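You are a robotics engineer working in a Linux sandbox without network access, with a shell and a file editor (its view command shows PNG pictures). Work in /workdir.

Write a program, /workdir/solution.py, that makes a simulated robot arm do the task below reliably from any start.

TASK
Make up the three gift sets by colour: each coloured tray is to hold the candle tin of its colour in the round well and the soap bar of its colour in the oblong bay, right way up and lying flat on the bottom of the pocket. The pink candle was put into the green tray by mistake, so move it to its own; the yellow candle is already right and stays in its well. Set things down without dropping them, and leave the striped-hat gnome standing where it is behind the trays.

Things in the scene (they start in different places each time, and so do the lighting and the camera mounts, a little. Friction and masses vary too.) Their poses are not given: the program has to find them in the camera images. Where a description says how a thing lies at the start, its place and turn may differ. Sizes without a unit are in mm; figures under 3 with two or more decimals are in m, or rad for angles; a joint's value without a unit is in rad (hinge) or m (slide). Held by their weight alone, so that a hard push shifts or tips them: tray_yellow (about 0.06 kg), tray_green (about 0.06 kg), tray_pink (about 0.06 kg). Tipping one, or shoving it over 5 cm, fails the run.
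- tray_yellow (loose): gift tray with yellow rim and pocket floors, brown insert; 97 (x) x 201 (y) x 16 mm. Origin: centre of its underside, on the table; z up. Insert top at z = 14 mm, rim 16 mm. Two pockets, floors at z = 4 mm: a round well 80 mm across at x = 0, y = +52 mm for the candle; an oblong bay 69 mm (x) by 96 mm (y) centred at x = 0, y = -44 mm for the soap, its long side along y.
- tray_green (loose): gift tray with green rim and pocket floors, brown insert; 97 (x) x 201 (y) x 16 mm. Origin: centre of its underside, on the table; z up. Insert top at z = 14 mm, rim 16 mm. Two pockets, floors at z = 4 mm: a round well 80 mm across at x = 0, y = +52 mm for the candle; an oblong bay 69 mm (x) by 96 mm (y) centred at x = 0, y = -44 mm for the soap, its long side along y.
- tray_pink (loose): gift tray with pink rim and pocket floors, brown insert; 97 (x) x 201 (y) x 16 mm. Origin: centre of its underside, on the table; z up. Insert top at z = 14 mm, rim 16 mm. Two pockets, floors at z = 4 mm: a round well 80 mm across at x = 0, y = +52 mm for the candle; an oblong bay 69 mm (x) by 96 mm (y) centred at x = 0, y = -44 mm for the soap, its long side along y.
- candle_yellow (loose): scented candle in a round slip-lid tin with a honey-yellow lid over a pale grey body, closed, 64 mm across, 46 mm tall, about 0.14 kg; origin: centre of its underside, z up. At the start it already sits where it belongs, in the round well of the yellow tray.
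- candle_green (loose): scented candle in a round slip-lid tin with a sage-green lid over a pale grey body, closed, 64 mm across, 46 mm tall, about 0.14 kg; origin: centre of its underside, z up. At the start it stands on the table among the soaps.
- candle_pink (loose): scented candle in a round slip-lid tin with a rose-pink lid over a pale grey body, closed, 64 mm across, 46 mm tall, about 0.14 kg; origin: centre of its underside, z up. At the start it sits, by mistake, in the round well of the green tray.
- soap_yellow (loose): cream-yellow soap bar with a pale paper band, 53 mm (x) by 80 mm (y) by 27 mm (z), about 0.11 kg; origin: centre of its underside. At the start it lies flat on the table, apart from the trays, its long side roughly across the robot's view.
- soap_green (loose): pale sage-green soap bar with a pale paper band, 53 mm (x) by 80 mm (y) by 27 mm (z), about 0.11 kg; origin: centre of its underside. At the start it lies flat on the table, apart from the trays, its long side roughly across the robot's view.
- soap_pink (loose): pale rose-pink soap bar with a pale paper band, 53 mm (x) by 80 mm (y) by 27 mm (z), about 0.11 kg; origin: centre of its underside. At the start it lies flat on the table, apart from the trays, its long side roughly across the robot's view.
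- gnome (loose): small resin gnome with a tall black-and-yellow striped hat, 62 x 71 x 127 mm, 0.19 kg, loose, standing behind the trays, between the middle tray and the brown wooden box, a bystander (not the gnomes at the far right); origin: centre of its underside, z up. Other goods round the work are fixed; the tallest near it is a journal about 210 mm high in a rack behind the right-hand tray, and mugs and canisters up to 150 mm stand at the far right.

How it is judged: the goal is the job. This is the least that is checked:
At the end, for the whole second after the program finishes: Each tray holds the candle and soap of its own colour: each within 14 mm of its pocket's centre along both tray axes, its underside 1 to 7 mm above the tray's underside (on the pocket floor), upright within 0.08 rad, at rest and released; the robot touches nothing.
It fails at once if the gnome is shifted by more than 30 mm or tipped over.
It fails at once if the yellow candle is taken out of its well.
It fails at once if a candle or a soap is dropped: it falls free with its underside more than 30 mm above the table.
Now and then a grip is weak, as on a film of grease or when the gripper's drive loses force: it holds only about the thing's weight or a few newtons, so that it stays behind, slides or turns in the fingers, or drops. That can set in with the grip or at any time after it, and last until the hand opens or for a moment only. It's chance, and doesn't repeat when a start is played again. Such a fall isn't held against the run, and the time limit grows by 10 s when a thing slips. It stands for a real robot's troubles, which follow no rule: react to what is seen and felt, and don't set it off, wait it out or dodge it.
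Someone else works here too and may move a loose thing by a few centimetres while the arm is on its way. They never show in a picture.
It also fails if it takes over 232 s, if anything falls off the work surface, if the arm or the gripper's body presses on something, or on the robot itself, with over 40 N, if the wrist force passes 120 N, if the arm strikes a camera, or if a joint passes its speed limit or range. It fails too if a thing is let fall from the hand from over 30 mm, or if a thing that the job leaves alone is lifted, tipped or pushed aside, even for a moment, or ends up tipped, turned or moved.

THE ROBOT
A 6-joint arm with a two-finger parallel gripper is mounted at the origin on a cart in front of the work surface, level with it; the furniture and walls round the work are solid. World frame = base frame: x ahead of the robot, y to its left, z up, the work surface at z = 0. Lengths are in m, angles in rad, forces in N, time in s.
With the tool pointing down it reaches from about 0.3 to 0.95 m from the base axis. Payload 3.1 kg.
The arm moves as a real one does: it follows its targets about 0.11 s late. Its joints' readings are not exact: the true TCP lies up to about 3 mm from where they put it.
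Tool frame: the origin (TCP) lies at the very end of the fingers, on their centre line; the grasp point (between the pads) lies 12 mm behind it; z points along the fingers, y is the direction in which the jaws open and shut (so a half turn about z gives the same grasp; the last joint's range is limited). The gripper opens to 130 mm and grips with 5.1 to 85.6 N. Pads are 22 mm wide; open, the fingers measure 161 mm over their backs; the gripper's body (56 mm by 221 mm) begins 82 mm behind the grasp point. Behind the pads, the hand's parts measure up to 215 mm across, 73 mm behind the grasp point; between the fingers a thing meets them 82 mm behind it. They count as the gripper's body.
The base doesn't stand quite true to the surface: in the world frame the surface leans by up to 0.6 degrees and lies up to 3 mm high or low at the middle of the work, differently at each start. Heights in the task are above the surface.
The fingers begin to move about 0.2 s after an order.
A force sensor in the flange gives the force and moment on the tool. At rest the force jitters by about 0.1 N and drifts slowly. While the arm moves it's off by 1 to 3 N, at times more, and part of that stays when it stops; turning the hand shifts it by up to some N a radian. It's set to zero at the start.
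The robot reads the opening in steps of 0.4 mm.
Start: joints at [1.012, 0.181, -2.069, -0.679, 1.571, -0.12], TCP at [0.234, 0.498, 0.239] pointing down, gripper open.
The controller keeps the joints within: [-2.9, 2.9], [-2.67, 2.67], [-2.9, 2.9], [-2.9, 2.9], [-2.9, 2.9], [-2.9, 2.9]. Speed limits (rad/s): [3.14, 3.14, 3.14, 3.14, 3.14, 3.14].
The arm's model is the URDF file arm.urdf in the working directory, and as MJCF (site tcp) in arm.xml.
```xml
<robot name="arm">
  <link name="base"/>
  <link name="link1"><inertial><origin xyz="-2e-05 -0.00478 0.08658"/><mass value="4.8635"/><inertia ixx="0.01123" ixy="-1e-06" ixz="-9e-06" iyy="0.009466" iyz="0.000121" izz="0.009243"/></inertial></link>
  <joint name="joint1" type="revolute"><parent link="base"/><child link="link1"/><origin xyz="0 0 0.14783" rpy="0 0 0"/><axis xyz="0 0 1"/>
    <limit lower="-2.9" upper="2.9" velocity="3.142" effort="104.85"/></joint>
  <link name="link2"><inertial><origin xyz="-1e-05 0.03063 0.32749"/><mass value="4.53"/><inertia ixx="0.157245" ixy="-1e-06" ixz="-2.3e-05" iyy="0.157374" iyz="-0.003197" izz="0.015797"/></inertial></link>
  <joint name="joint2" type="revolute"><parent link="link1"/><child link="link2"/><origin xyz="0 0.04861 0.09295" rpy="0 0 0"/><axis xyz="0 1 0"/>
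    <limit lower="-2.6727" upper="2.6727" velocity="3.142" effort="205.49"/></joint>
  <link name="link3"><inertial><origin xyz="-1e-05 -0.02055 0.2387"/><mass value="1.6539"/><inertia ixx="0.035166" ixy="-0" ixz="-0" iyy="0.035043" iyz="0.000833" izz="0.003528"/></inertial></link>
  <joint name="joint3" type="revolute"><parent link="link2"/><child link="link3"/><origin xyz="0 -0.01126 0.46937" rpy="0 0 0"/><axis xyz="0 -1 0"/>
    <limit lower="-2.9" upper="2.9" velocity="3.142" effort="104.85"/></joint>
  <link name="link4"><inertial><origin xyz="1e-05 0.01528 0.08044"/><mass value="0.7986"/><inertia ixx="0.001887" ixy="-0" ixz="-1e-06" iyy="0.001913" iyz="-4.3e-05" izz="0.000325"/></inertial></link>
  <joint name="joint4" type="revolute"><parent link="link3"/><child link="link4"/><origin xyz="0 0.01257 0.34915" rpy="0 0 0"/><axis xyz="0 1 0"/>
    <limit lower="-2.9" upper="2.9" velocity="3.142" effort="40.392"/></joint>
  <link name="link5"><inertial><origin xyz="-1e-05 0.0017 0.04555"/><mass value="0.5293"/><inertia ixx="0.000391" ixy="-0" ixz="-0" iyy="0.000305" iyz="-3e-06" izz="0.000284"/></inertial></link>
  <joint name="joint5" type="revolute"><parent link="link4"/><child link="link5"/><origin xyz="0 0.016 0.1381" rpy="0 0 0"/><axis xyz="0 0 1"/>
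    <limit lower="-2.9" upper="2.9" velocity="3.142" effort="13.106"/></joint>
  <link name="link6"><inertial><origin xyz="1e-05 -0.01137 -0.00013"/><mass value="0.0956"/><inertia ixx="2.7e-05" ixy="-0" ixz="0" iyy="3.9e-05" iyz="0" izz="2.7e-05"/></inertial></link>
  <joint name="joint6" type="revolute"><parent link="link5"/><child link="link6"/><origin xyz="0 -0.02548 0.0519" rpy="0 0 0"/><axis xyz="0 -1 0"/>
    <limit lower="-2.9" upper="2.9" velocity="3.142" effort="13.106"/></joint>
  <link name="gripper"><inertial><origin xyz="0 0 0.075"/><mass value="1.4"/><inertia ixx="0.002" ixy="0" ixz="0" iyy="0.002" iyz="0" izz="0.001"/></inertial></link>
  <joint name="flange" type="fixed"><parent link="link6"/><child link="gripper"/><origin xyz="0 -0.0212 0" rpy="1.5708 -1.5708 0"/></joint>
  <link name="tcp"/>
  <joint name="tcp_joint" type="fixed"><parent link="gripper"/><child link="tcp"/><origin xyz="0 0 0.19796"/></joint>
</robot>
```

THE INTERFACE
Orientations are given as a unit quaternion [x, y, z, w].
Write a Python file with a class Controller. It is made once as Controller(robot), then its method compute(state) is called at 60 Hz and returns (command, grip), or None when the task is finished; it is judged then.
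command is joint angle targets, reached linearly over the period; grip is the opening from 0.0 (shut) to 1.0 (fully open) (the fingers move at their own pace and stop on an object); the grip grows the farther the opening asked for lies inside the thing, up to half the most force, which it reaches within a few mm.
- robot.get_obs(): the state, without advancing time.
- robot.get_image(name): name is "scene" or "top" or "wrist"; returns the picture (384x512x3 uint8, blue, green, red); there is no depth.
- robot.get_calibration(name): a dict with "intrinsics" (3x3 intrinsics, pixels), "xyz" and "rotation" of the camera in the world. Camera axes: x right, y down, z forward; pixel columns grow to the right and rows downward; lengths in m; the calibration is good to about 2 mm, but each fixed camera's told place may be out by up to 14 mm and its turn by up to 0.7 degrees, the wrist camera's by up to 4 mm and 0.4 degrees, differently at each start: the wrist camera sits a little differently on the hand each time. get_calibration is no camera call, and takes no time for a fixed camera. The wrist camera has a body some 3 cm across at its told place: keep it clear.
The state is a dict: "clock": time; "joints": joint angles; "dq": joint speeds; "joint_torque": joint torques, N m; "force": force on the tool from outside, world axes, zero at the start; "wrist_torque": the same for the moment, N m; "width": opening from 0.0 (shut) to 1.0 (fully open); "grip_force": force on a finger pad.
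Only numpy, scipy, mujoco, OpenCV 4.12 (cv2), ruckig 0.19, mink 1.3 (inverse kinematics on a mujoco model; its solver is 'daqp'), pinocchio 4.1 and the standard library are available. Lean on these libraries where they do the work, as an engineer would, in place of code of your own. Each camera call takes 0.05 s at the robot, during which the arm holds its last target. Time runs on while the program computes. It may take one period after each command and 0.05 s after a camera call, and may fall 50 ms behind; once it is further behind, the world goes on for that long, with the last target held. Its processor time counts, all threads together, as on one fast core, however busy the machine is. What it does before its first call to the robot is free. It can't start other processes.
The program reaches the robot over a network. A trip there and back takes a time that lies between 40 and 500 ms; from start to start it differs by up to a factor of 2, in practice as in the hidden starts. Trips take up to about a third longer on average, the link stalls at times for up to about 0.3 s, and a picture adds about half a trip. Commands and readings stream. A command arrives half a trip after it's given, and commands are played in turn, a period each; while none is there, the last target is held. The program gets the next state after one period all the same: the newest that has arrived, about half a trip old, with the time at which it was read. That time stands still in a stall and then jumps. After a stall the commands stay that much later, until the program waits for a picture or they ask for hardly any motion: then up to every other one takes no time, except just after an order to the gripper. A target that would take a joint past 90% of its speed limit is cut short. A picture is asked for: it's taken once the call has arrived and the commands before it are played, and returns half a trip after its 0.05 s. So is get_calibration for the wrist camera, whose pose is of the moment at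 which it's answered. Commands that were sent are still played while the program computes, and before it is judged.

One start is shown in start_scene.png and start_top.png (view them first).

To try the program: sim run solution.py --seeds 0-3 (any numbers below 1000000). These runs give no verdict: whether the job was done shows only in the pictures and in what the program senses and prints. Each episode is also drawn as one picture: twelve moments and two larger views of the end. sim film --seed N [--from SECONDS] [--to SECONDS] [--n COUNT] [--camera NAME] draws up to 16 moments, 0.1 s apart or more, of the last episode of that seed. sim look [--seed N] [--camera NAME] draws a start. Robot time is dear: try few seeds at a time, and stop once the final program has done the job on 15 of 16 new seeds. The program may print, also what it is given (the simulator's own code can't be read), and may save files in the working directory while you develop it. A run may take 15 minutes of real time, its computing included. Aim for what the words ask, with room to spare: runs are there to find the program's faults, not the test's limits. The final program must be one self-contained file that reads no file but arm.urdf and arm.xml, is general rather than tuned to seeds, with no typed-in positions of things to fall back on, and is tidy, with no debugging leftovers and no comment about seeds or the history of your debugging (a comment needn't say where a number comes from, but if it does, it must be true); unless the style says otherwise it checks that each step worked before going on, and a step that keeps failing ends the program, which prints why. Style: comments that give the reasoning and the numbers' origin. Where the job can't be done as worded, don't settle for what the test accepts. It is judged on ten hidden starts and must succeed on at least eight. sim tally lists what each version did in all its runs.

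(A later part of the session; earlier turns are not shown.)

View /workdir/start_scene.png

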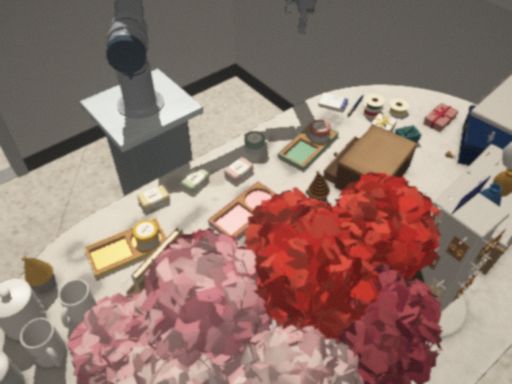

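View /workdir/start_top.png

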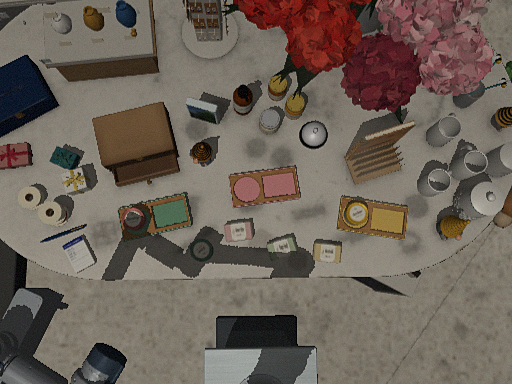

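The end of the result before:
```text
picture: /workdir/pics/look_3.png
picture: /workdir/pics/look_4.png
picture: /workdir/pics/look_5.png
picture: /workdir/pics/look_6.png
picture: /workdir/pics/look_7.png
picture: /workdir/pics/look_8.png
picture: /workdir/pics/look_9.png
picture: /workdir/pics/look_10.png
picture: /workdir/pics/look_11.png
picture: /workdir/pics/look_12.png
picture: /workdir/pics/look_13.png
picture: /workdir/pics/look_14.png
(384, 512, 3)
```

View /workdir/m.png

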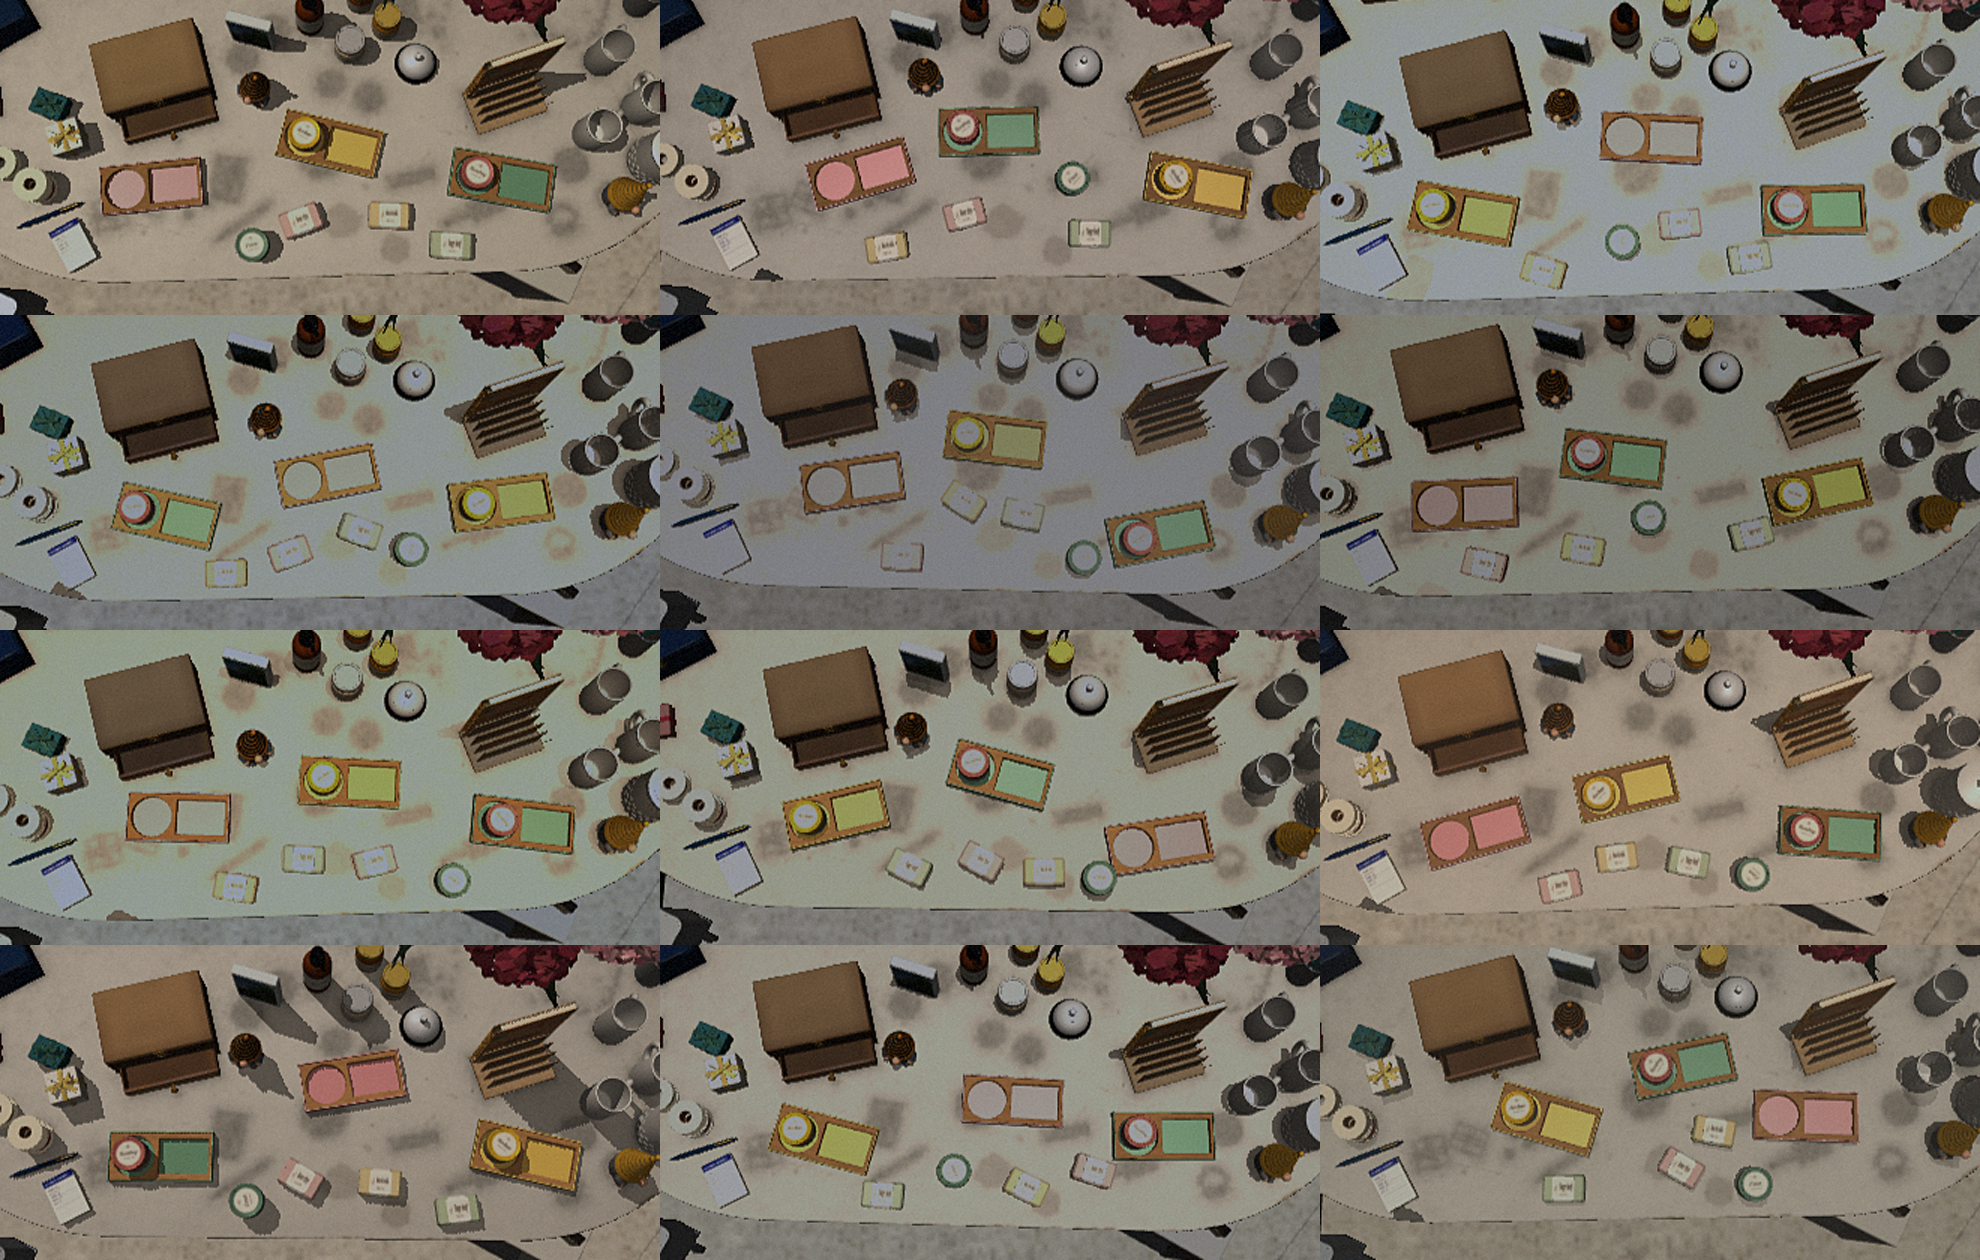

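```bash
mkdir -p /workdir/dev/data; cd /workdir; cat > dev/probe.py <<'E'
import numpy as np, mujoco, pickle, time, os
from scipy.spatial.transform import Rotation as Ro
np.set_printoptions(precision=4,suppress=True,linewidth=160)
class Controller:
    def __init__(s,robot):
        s.r=robot; s.m=mujoco.MjModel.from_xml_path('arm.xml'); s.d=mujoco.MjData(s.m); s.g=s.run(); s.log=[]; s.grip=1.
    def fk(s,q):
        s.d.qpos[:]=q; mujoco.mj_kinematics(s.m,s.d); mujoco.mj_comPos(s.m,s.d)
        return s.d.site_xpos[0].copy(), s.d.site_xmat[0].reshape(3,3).copy()
    def ik(s,p,R,q):
        q=q.copy()
        for i in range(50):
            a,B=s.fk(q); e=np.r_[p-a,Ro.from_matrix(R@B.T).as_rotvec()]
            if np.linalg.norm(e)<1e-6:break
            J=np.zeros((6,6)); mujoco.mj_jacSite(s.m,s.d,J[:3],J[3:],0)
            dq=np.linalg.solve(J,e); q+=dq*min(1,.3/abs(dq).max())
        return q
    def compute(s,st):
        s.st=st
        return next(s.g,None)
    def shot(s,names):
        for n in names:
            t=s.r.get_obs()['clock']
            im=s.r.get_image(n); c=s.r.get_calibration(n); o=s.r.get_obs()
            p,R=s.fk(o['joints'])
            s.log.append(dict(name=n,im=im,cal=c,q=np.array(o['joints']),p=p,R=R,width=o['width']))
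            if n=='wrist':
                Rc=np.array(c['rotation']); 
                if Rc.size==4: Rc=Ro.from_quat(Rc).as_matrix()
                print(n,t,o['clock'],p,R.T@(np.array(c['xyz'])-p),Ro.from_matrix(R.T@Rc).as_rotvec(),s.q-o['joints'],o['force'])
    def run(s):
        s.q=np.array(s.st['joints']); print(s.st); p,R0=s.fk(s.q); print(p,R0)
        for n in ['top','scene','wrist']: print(n,s.r.get_calibration(n))
        s.shot(['top','scene','wrist'])
        y0=np.arctan2(R0[1,0],R0[0,0]); print('yaw',y0)
        def Rd(y): return np.array([[np.cos(y),np.sin(y),0],[np.sin(y),-np.cos(y),0],[0,0,-1]])
        cur=np.r_[p,y0]
        base=y0
        for tgt,g in [((.42,.33,.26,0),1),((.42,.0,.26,0),1),((.42,-.3,.26,0),1),((.45,-.3,.26,-1.57),1),((.45,0,.26,-1.57),.6),((.45,0,.16,-1.57),.4),((.45,0,.16,0),0),((.45,0.3,.26,-1.57),1)]:
            tgt=np.array(tgt)+[0,0,0,base]; s.grip=g
            for k in range(1,121):
                u=k/120; u=u**3*(10-15*u+6*u*u); x=cur+(tgt-cur)*u
                s.q=s.ik(x[:3],Rd(x[3]),s.q); yield s.q,s.grip
            cur=tgt
            for k in range(30): yield s.q,s.grip
            print(s.q)
            s.shot(['wrist','top'])
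        pickle.dump(s.log,open(f'dev/data/probe_{int(time.time()*10)}.pkl','wb'))
E
python - <<'E'
import sys; sys.path.insert(0,'dev')
from probe import *
c=Controller(None); print(c.fk([1.012, 0.181, -2.069, -0.679, 1.571, -0.12]))
E
```

```text
(array([0.2336, 0.498 , 0.2385]), array([[ 0.4249,  0.9053, -0.0003],
       [ 0.9053, -0.4249, -0.0001],
       [-0.0002, -0.0002, -1.    ]]))
```

```bash
cd /workdir; python - <<'E'
s=open('dev/probe.py').read()
s=s.replace("base=y0","base=0")
a=s.index("for tgt,g in [");b=s.index("]:\n",a)
s=s[:a]+"for tgt,g in [((.42,.33,.26,1.57),1),((.42,.0,.26,1.57),1),((.42,-.3,.26,1.57),1),((.42,-.3,.26,0),1),((.42,0,.26,0),.6),((.42,0,.16,0),.4),((.42,0,.16,1.57),0),((.42,0.3,.26,0),1)"+s[b:]
open('dev/probe.py','w').write(s)
E
time sim run dev/probe.py --seeds 4
```

```text
seed 4: ran (34.05 s)
  peaks (forces smoothed over 0.04 s; joint_speed as a share of its limit): {'wrist_N': 1.52, 'joint_speed': 0.67}
  printed:
    {'clock': 0.0, 'joints': array([ 1.0134,  0.1808, -2.0694, -0.6767,  1.5731, -0.1201]), 'dq': array([-0.0002,  0.0007, -0.0011, -0.0019, -0.0012,  0.0006]), 'joint_torque': array([ -0.1076, -26.3409,  18.5661,  -4.4628,  -0.0154,  -0.0063]), 'force': array([0., 0., 0.]), 'wrist_torque': array([ 0.0017, -0.0032,  0.0151]), 'grip_force': 0.0, 'width': 0.9992713606381346}
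    [0.2321 0.498  0.238 ] [[ 0.4235  0.9059 -0.0034]
     [ 0.9059 -0.4235 -0.0011]
     [-0.0024 -0.0026 -1.    ]]
    top {'intrinsics': array([[456.6335,   0.    , 257.564 ],
           [  0.    , 456.6335, 200.2307],
           [  0.    ,   0.    ,   1.    ]]), 'xyz': array([0.362 , 0.0258, 1.3234]), 'rotation': array([-0.6914,  0.7178, -0.061 ,  0.0558])}
    scene {'intrinsics': array([[488.9667,   0.    , 250.8821],
           [  0.    , 488.9667, 184.3926],
           [  0.    ,   0.    ,   1.    ]]), 'xyz': array([ 1.329 , -0.5524,  1.0643]), 'rotation': array([ 0.8326,  0.4174, -0.1657, -0.3242])}
    wrist {'intrinsics': array([[350.1209,   0.    , 266.3282],
           [  0.    , 350.1209, 190.427 ],
           [  0.    ,   0.    ,   1.    ]]), 'xyz': array([0.279 , 0.5717, 0.4151]), 'rotation': array([ 0.966 , -0.2149, -0.0327,  0.1404])}
    wrist 1.2167 2.025 [0.2321 0.498  0.238 ] [ 0.0862  0.0109 -0.1774] [-0.2249 -0.2255  1.5598] [ 0.      0.     -0.0001  0.     -0.     -0.    ] [-0.0014  0.0452 -0.103 ]
    yaw 1.1334573399658594
    [ 0.5422  0.1184 -2.0702 -0.6177  1.5708 -1.0278]
    wrist 4.5167 5.35 [0.42 0.33 0.26] [ 0.0862  0.0109 -0.1774] [-0.2249 -0.2255  1.5598] [ 0.0001 -0.      0.      0.     -0.0003  0.0003] [ 2.0926 -1.4332  0.0738]
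    [-0.1576 -0.1287 -2.3152 -0.6156  1.5708 -1.7276]
    wrist 8.3333 9.1583 [ 0.42   -0.0001  0.2602] [ 0.0862  0.0109 -0.1774] [-0.2249 -0.2255  1.5598] [ 0.0003  0.0004 -0.      0.      0.      0.0001] [ 2.2174 -0.9707 -0.1757]
    [-0.7483  0.0821 -2.1124 -0.6237  1.5708 -2.3183]
    wrist 12.15 12.975 [ 0.42 -0.3   0.26] [ 0.0862  0.0109 -0.1774] [-0.2249 -0.2255  1.5598] [0.0001 0.     0.     0.     0.     0.0001] [ 2.3274 -1.2138 -0.01  ]
    [-0.7483  0.0821 -2.1124 -0.6237  1.5708 -0.7483]
    wrist 15.9583 16.8167 [ 0.42 -0.3   0.26] [ 0.0862  0.0109 -0.1774] [-0.2249 -0.2255  1.5598] [ 0.0001 -0.      0.      0.      0.     -0.0001] [-0.1794  6.359   0.4173]
    [-0.1576 -0.1287 -2.3152 -0.6156  1.5708 -0.1576]
    wrist 19.7917 20.6167 [0.42   0.0001 0.2602] [ 0.0862  0.0109 -0.1774] [-0.2249 -0.2255  1.5598] [-0.0002  0.0006 -0.      0.     -0.     -0.0001] [ 0.1682  6.07   -0.1106]
    [-0.1576  0.1086 -2.5115 -1.0493  1.5708 -0.1576]
    wrist 23.6417 24.4583 [ 0.42   -0.0001  0.16  ] [ 0.0862  0.0109 -0.1774] [-0.2249 -0.2255  1.5598] [ 0.0001 -0.      0.      0.0001  0.     -0.0001] [-0.0457  6.1578  0.4282]
    [-0.1576  0.1086 -2.5115 -1.0493  1.5708 -1.7276]
    wrist 27.45 28.2833 [ 0.42   -0.0001  0.16  ] [ 0.0862  0.0109 -0.1774] [-0.2249 -0.2255  1.5598] [ 0.0001  0.     -0.      0.0001  0.0002  0.0002] [ 1.9843 -1.3834  0.8339]
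    [ 0.4922  0.0821 -2.1124 -0.6237  1.5708  0.4922]
    wrist 31.275 32.1 [0.42 0.3  0.26] [ 0.0862  0.0109 -0.1774] [-0.2249 -0.2255  1.5598] [-0.     -0.      0.      0.     -0.     -0.0001] [-0.1342  5.66   -0.3595]
seed 4 drawn, picture: /workdir/pics/film_1_4.png
1 run

real	0m54.274s
user	0m0.027s
sys	0m0.016s
```

```bash
cd /workdir; python - <<'E'
import pickle,glob,cv2,numpy as np
L=pickle.load(open(glob.glob('dev/data/probe*')[0],'rb'))
w=[l['im'] for l in L if l['name']=='wrist']
cv2.imwrite('m.png',np.vstack([np.hstack(w[i:i+3]) for i in range(0,9,3)]))
w=[l['im'] for l in L if l['name']=='top']
cv2.imwrite('m2.png',np.vstack([np.hstack(w[i:i+3]) for i in range(0,9,3)]))
E
```

View /workdir/m.png

View /workdir/m2.png

View /workdir/pics/film_1_4.png

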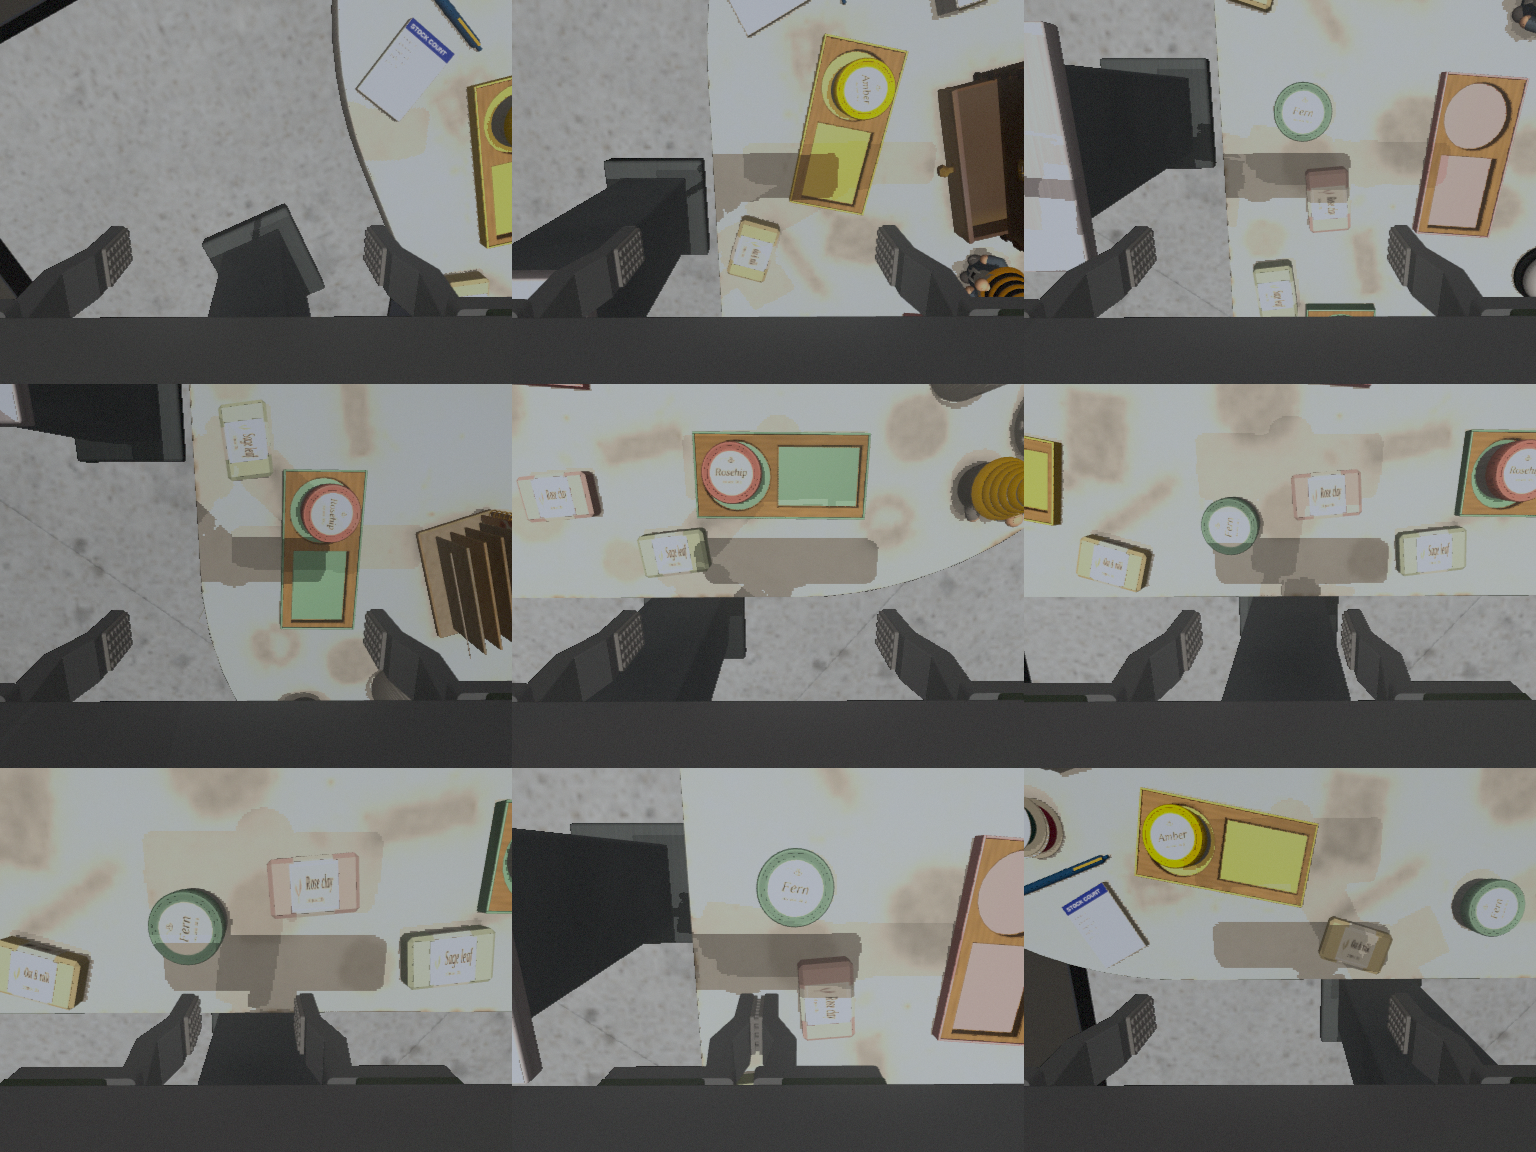

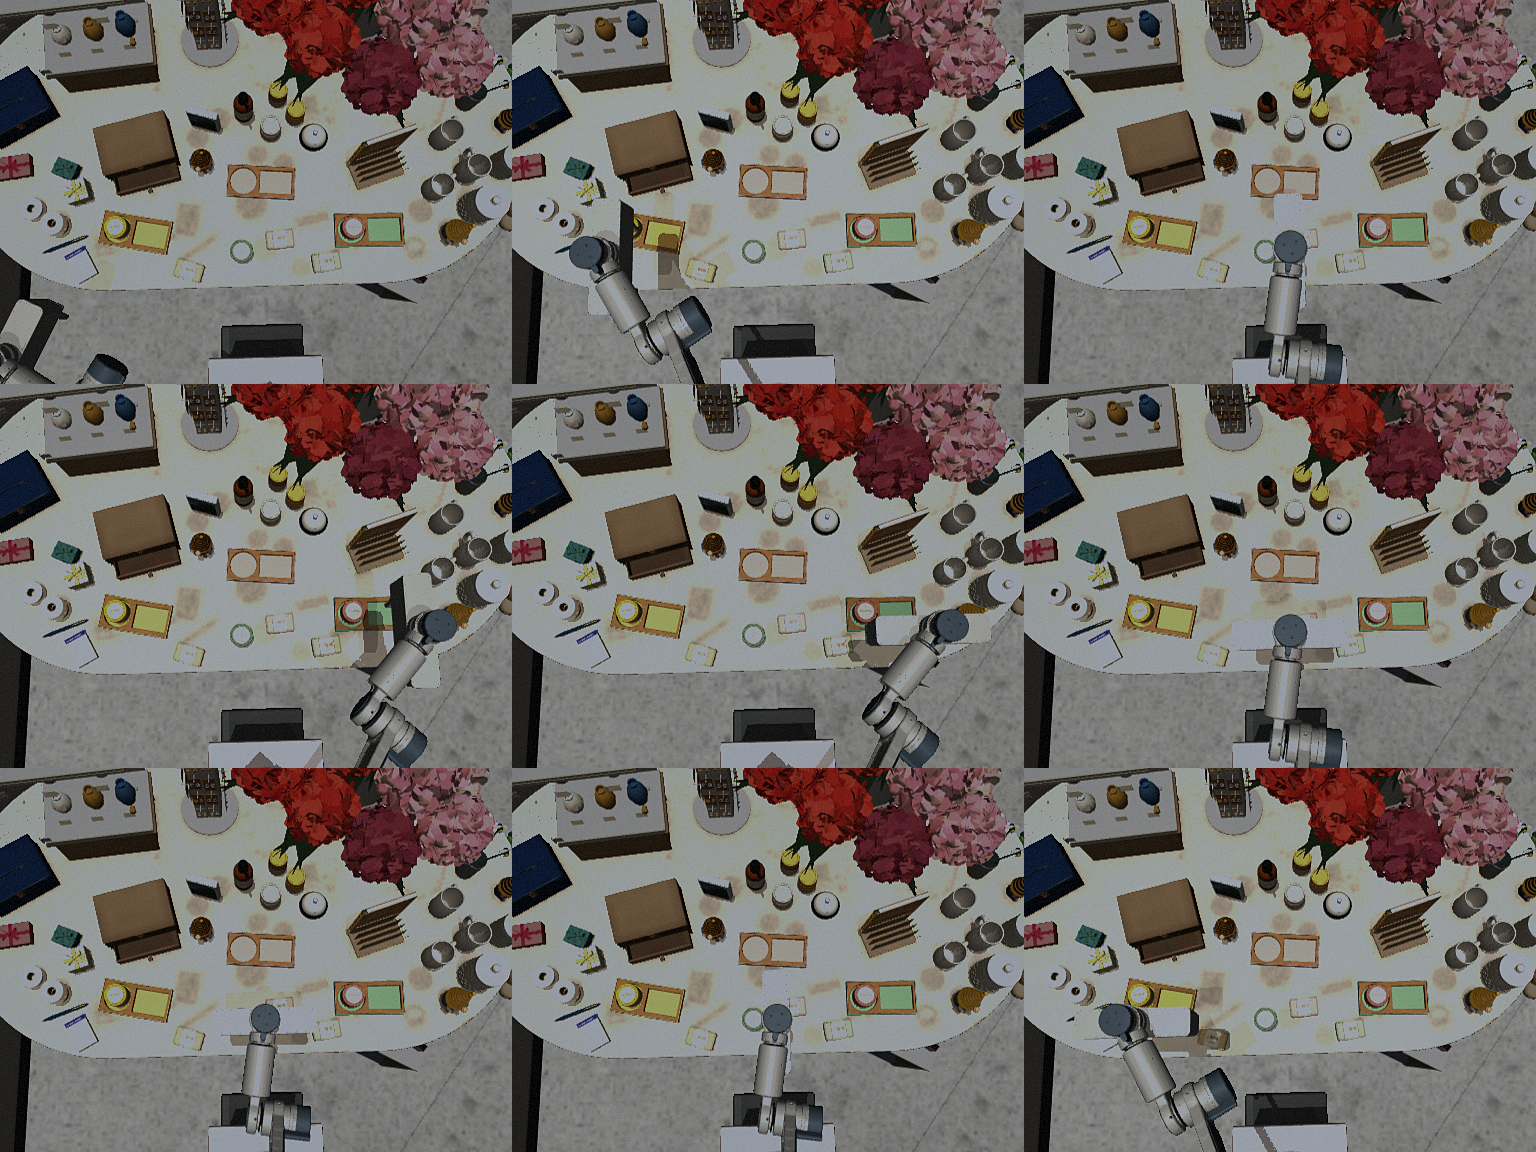

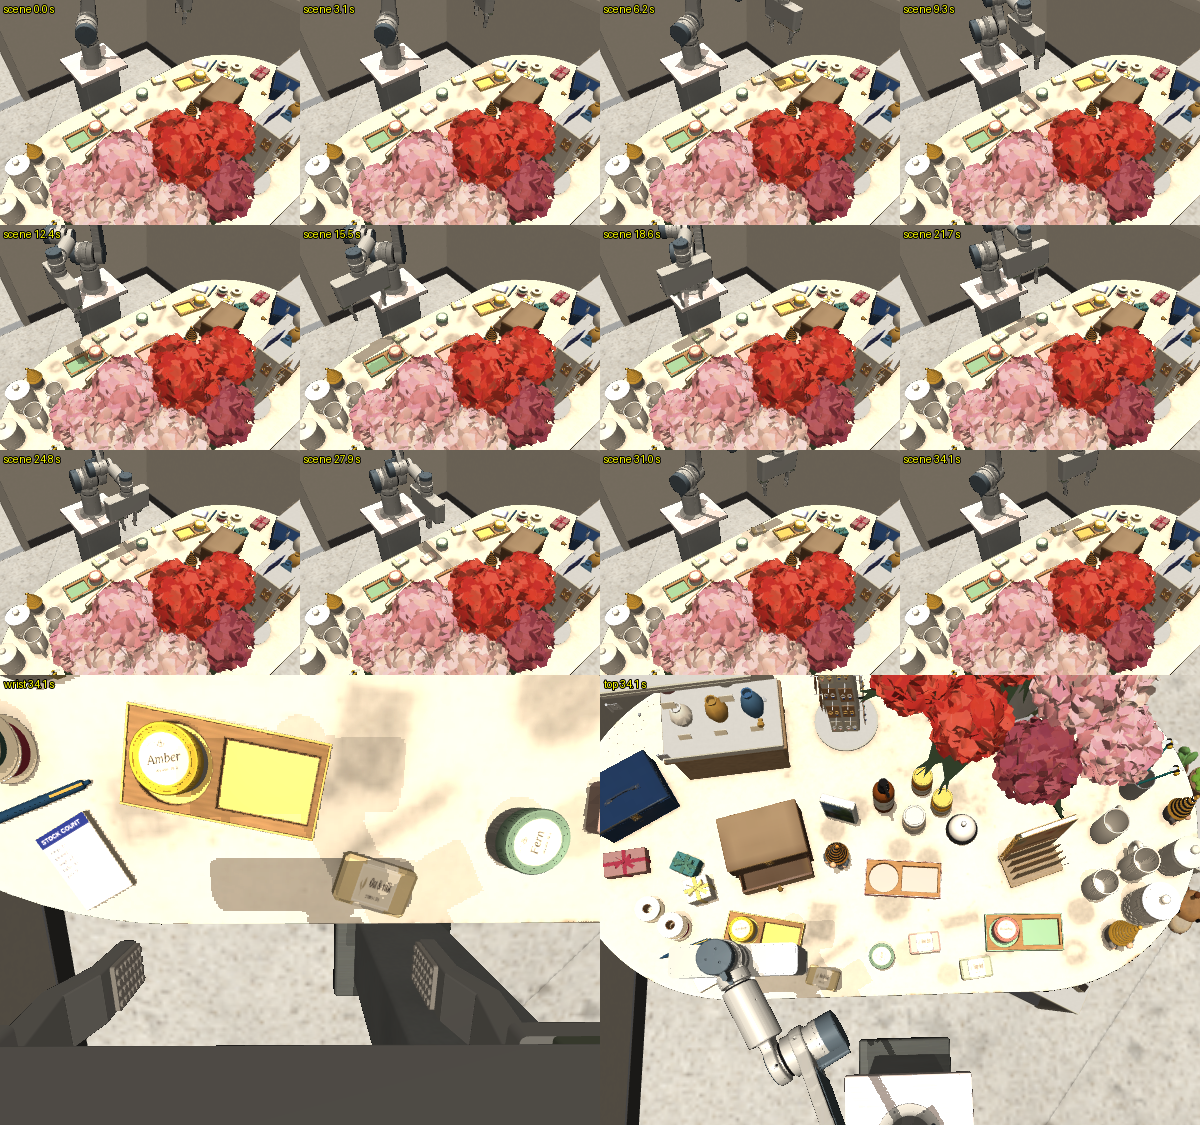

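```bash
cd /workdir; python - <<'E'
import pickle,glob,cv2,numpy as np
L=pickle.load(open(glob.glob('dev/data/probe*')[0],'rb'))
w=[l['im'] for l in L if l['name']=='wrist']
z=lambda im,x,y:cv2.resize(im[y:y+200,x:x+256],None,fx=3.5,fy=3.5,interpolation=cv2.INTER_NEAREST)
cv2.imwrite('m.png',np.vstack([np.hstack([z(w[6],130,50),z(w[6],256,100)]),np.hstack([z(w[4],120,20),z(w[7],150,170)])]))
t=L[0]['im']
cv2.imwrite('m2.png',cv2.resize(t[110:300,70:470],None,fx=4,fy=4,interpolation=cv2.INTER_NEAREST))
E
```

View /workdir/m.png

View /workdir/m2.png

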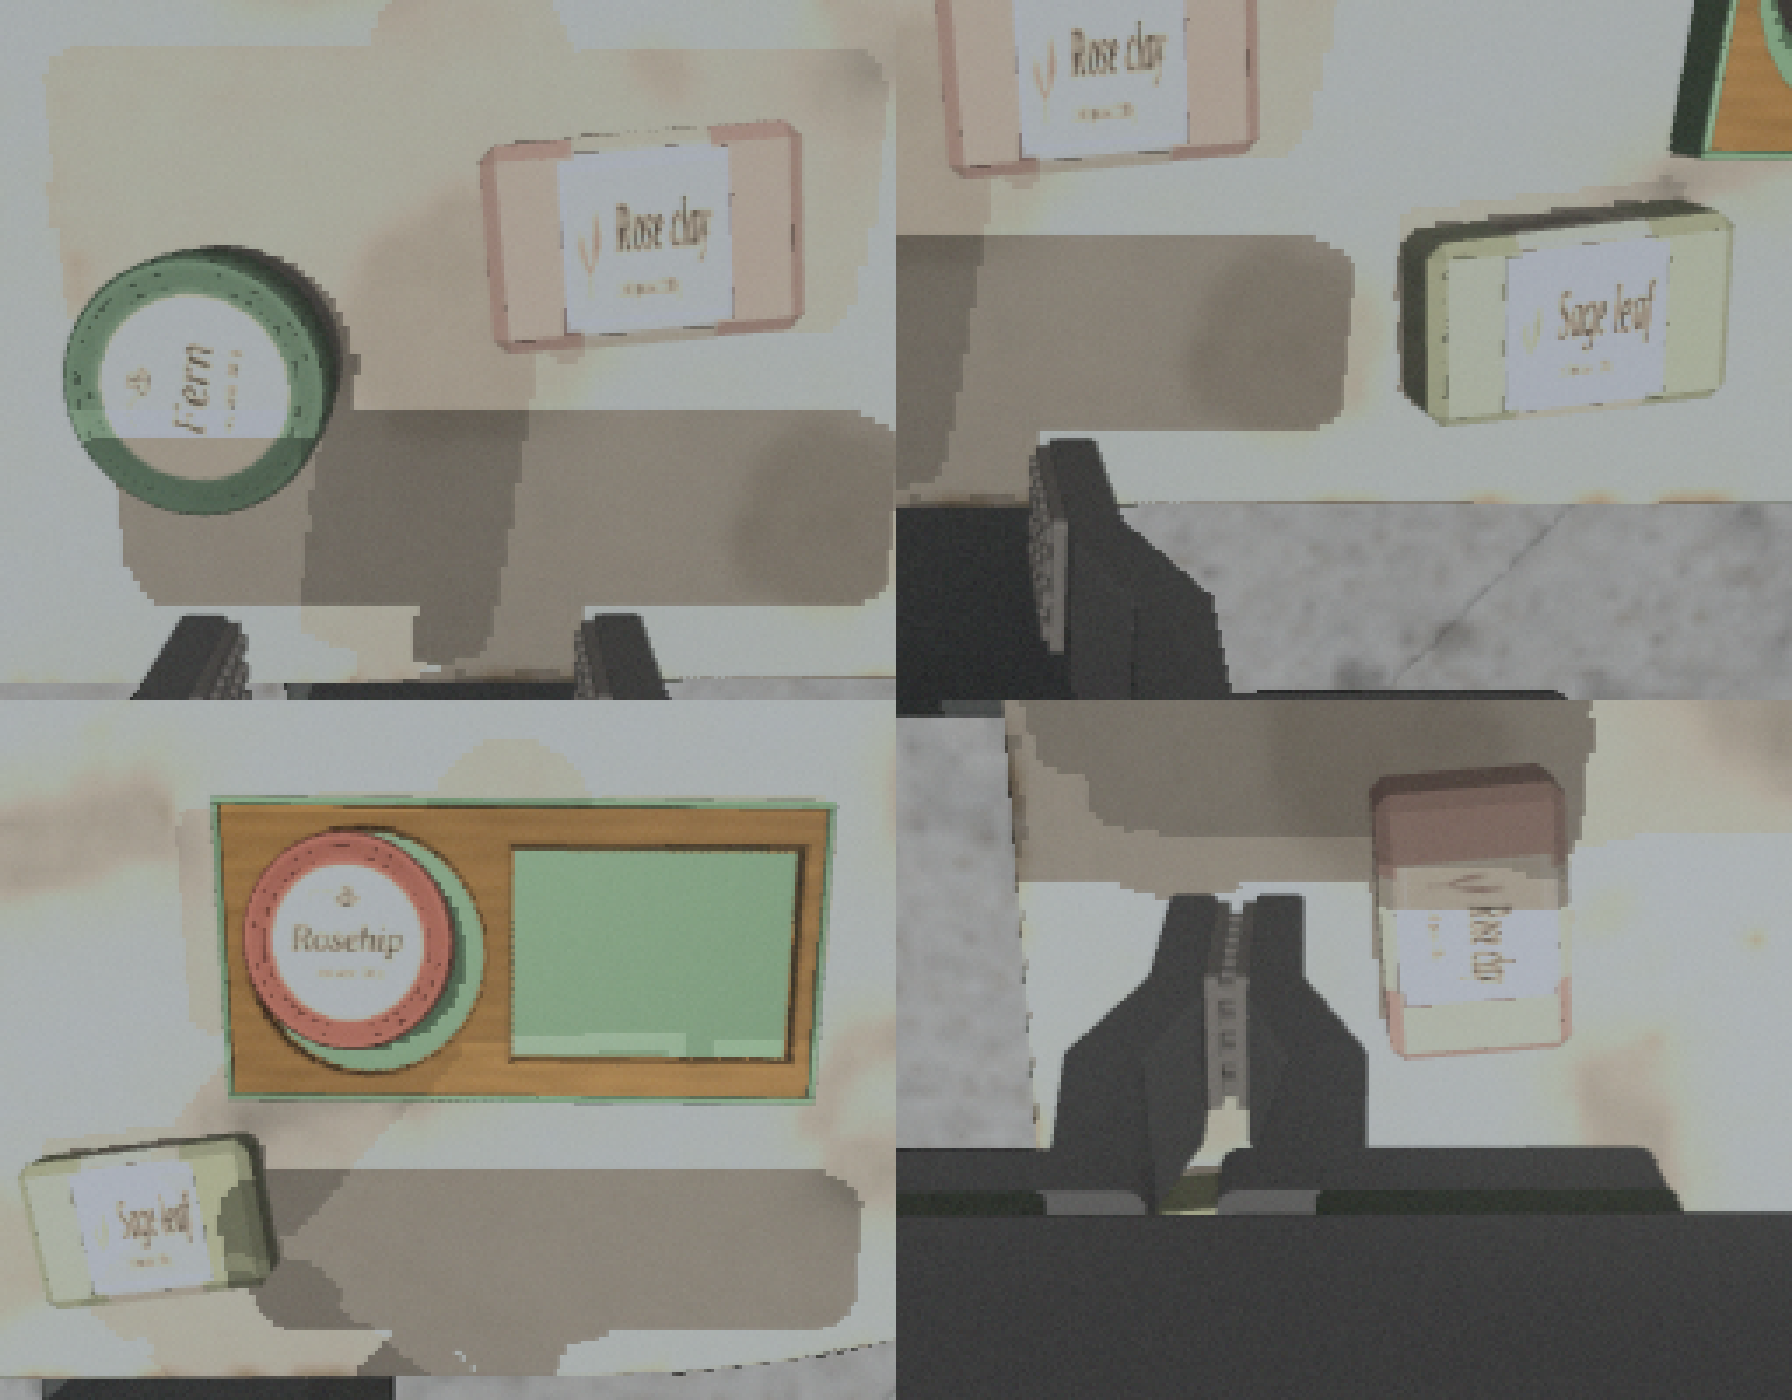

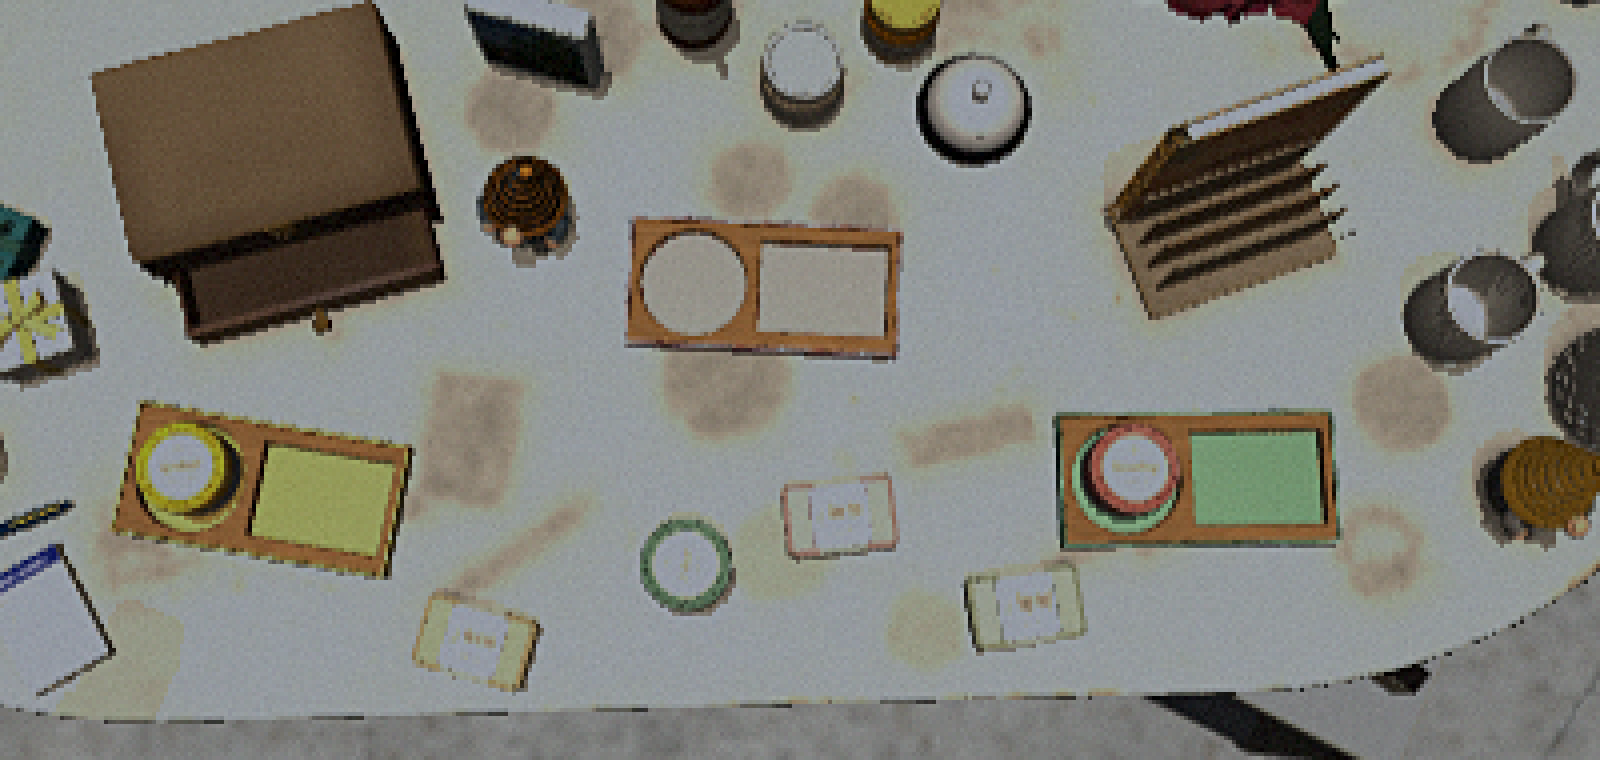

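```bash
cd /workdir; cat > dev/util.py <<'E'
import pickle,glob,cv2,numpy as np
from scipy.spatial.transform import Rotation as Ro
np.set_printoptions(precision=4,suppress=True,linewidth=170)
def cam(l):
    c=l['cal'];return np.array(c['intrinsics']),Ro.from_quat(c['rotation']).as_matrix(),np.array(c['xyz'])
def rect(l,z,x0,x1,y0,y1,s):
    K,R,t=cam(l); A=np.array([[0,-s,x1-t[0]],[-s,0,y1-t[1]],[0,0,z-t[2]]])
    return cv2.warpPerspective(l['im'],K@R.T@A,(int((y1-y0)/s),int((x1-x0)/s)),flags=cv2.INTER_CUBIC|cv2.WARP_INVERSE_MAP)
def tri(obs):
    A=np.zeros((3,3));b=np.zeros(3)
    for l,uv in obs:
        K,R,t=cam(l);d=R@np.linalg.solve(K,[*uv,1]);d/=np.linalg.norm(d);M=np.eye(3)-np.outer(d,d);A+=M;b+=M@t
    return np.linalg.solve(A,b)
E
python - <<'E'
import sys; sys.path.insert(0,'dev')
from util import *
L=pickle.load(open(glob.glob('dev/data/probe*')[0],'rb'))
im=rect(L[0],0,.3,.95,-.7,.7,.001)
for x in np.arange(.3,.95,.1): cv2.line(im,(0,int((.95-x)*1000)),(1400,int((.95-x)*1000)),(255,0,0));cv2.putText(im,f'{x:.1f}',(0,int((.95-x)*1000)),0,.5,(0,0,255))
for y in np.arange(-.6,.7,.1): cv2.line(im,(int((.7-y)*1000),0),(int((.7-y)*1000),650),(255,0,0));cv2.putText(im,f'{y:.1f}',(int((.7-y)*1000),640),0,.5,(0,0,255))
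cv2.imwrite('m.png',im)
cv2.imwrite('m2.png',cv2.resize(L[1]['im'],None,fx=3,fy=3,interpolation=cv2.INTER_CUBIC))
W=[l for l in L if l['name']=='wrist']
for l in W[:4]:
    g=l['im'].astype(float).mean(2); 
    print([round(305+np.interp(.5,(g[305,u]-g[305:325,u])/(g[305,u]-g[324,u]),np.arange(20)),1) for u in range(150,360,30)], np.std(g[340:380,100:400]))
E
```

View /workdir/m.png

View /workdir/m2.png

```text
[np.float64(316.4), np.float64(316.4), np.float64(305.3), np.float64(317.0), np.float64(316.8), np.float64(316.4), np.float64(316.5)] 2.093599146951795
[np.float64(316.4), np.float64(316.4), np.float64(316.5), np.float64(316.5), np.float64(316.3), np.float64(316.3), np.float64(315.9)] 2.3825936068756444
[np.float64(316.3), np.float64(316.4), np.float64(316.4), np.float64(316.4), np.float64(316.4), np.float64(308.2), np.float64(305.7)] 2.247041830419345
[np.float64(316.4), np.float64(316.4), np.float64(316.5), np.float64(316.5), np.float64(316.3), np.float64(307.9), np.float64(315.8)] 2.603263439659043
```

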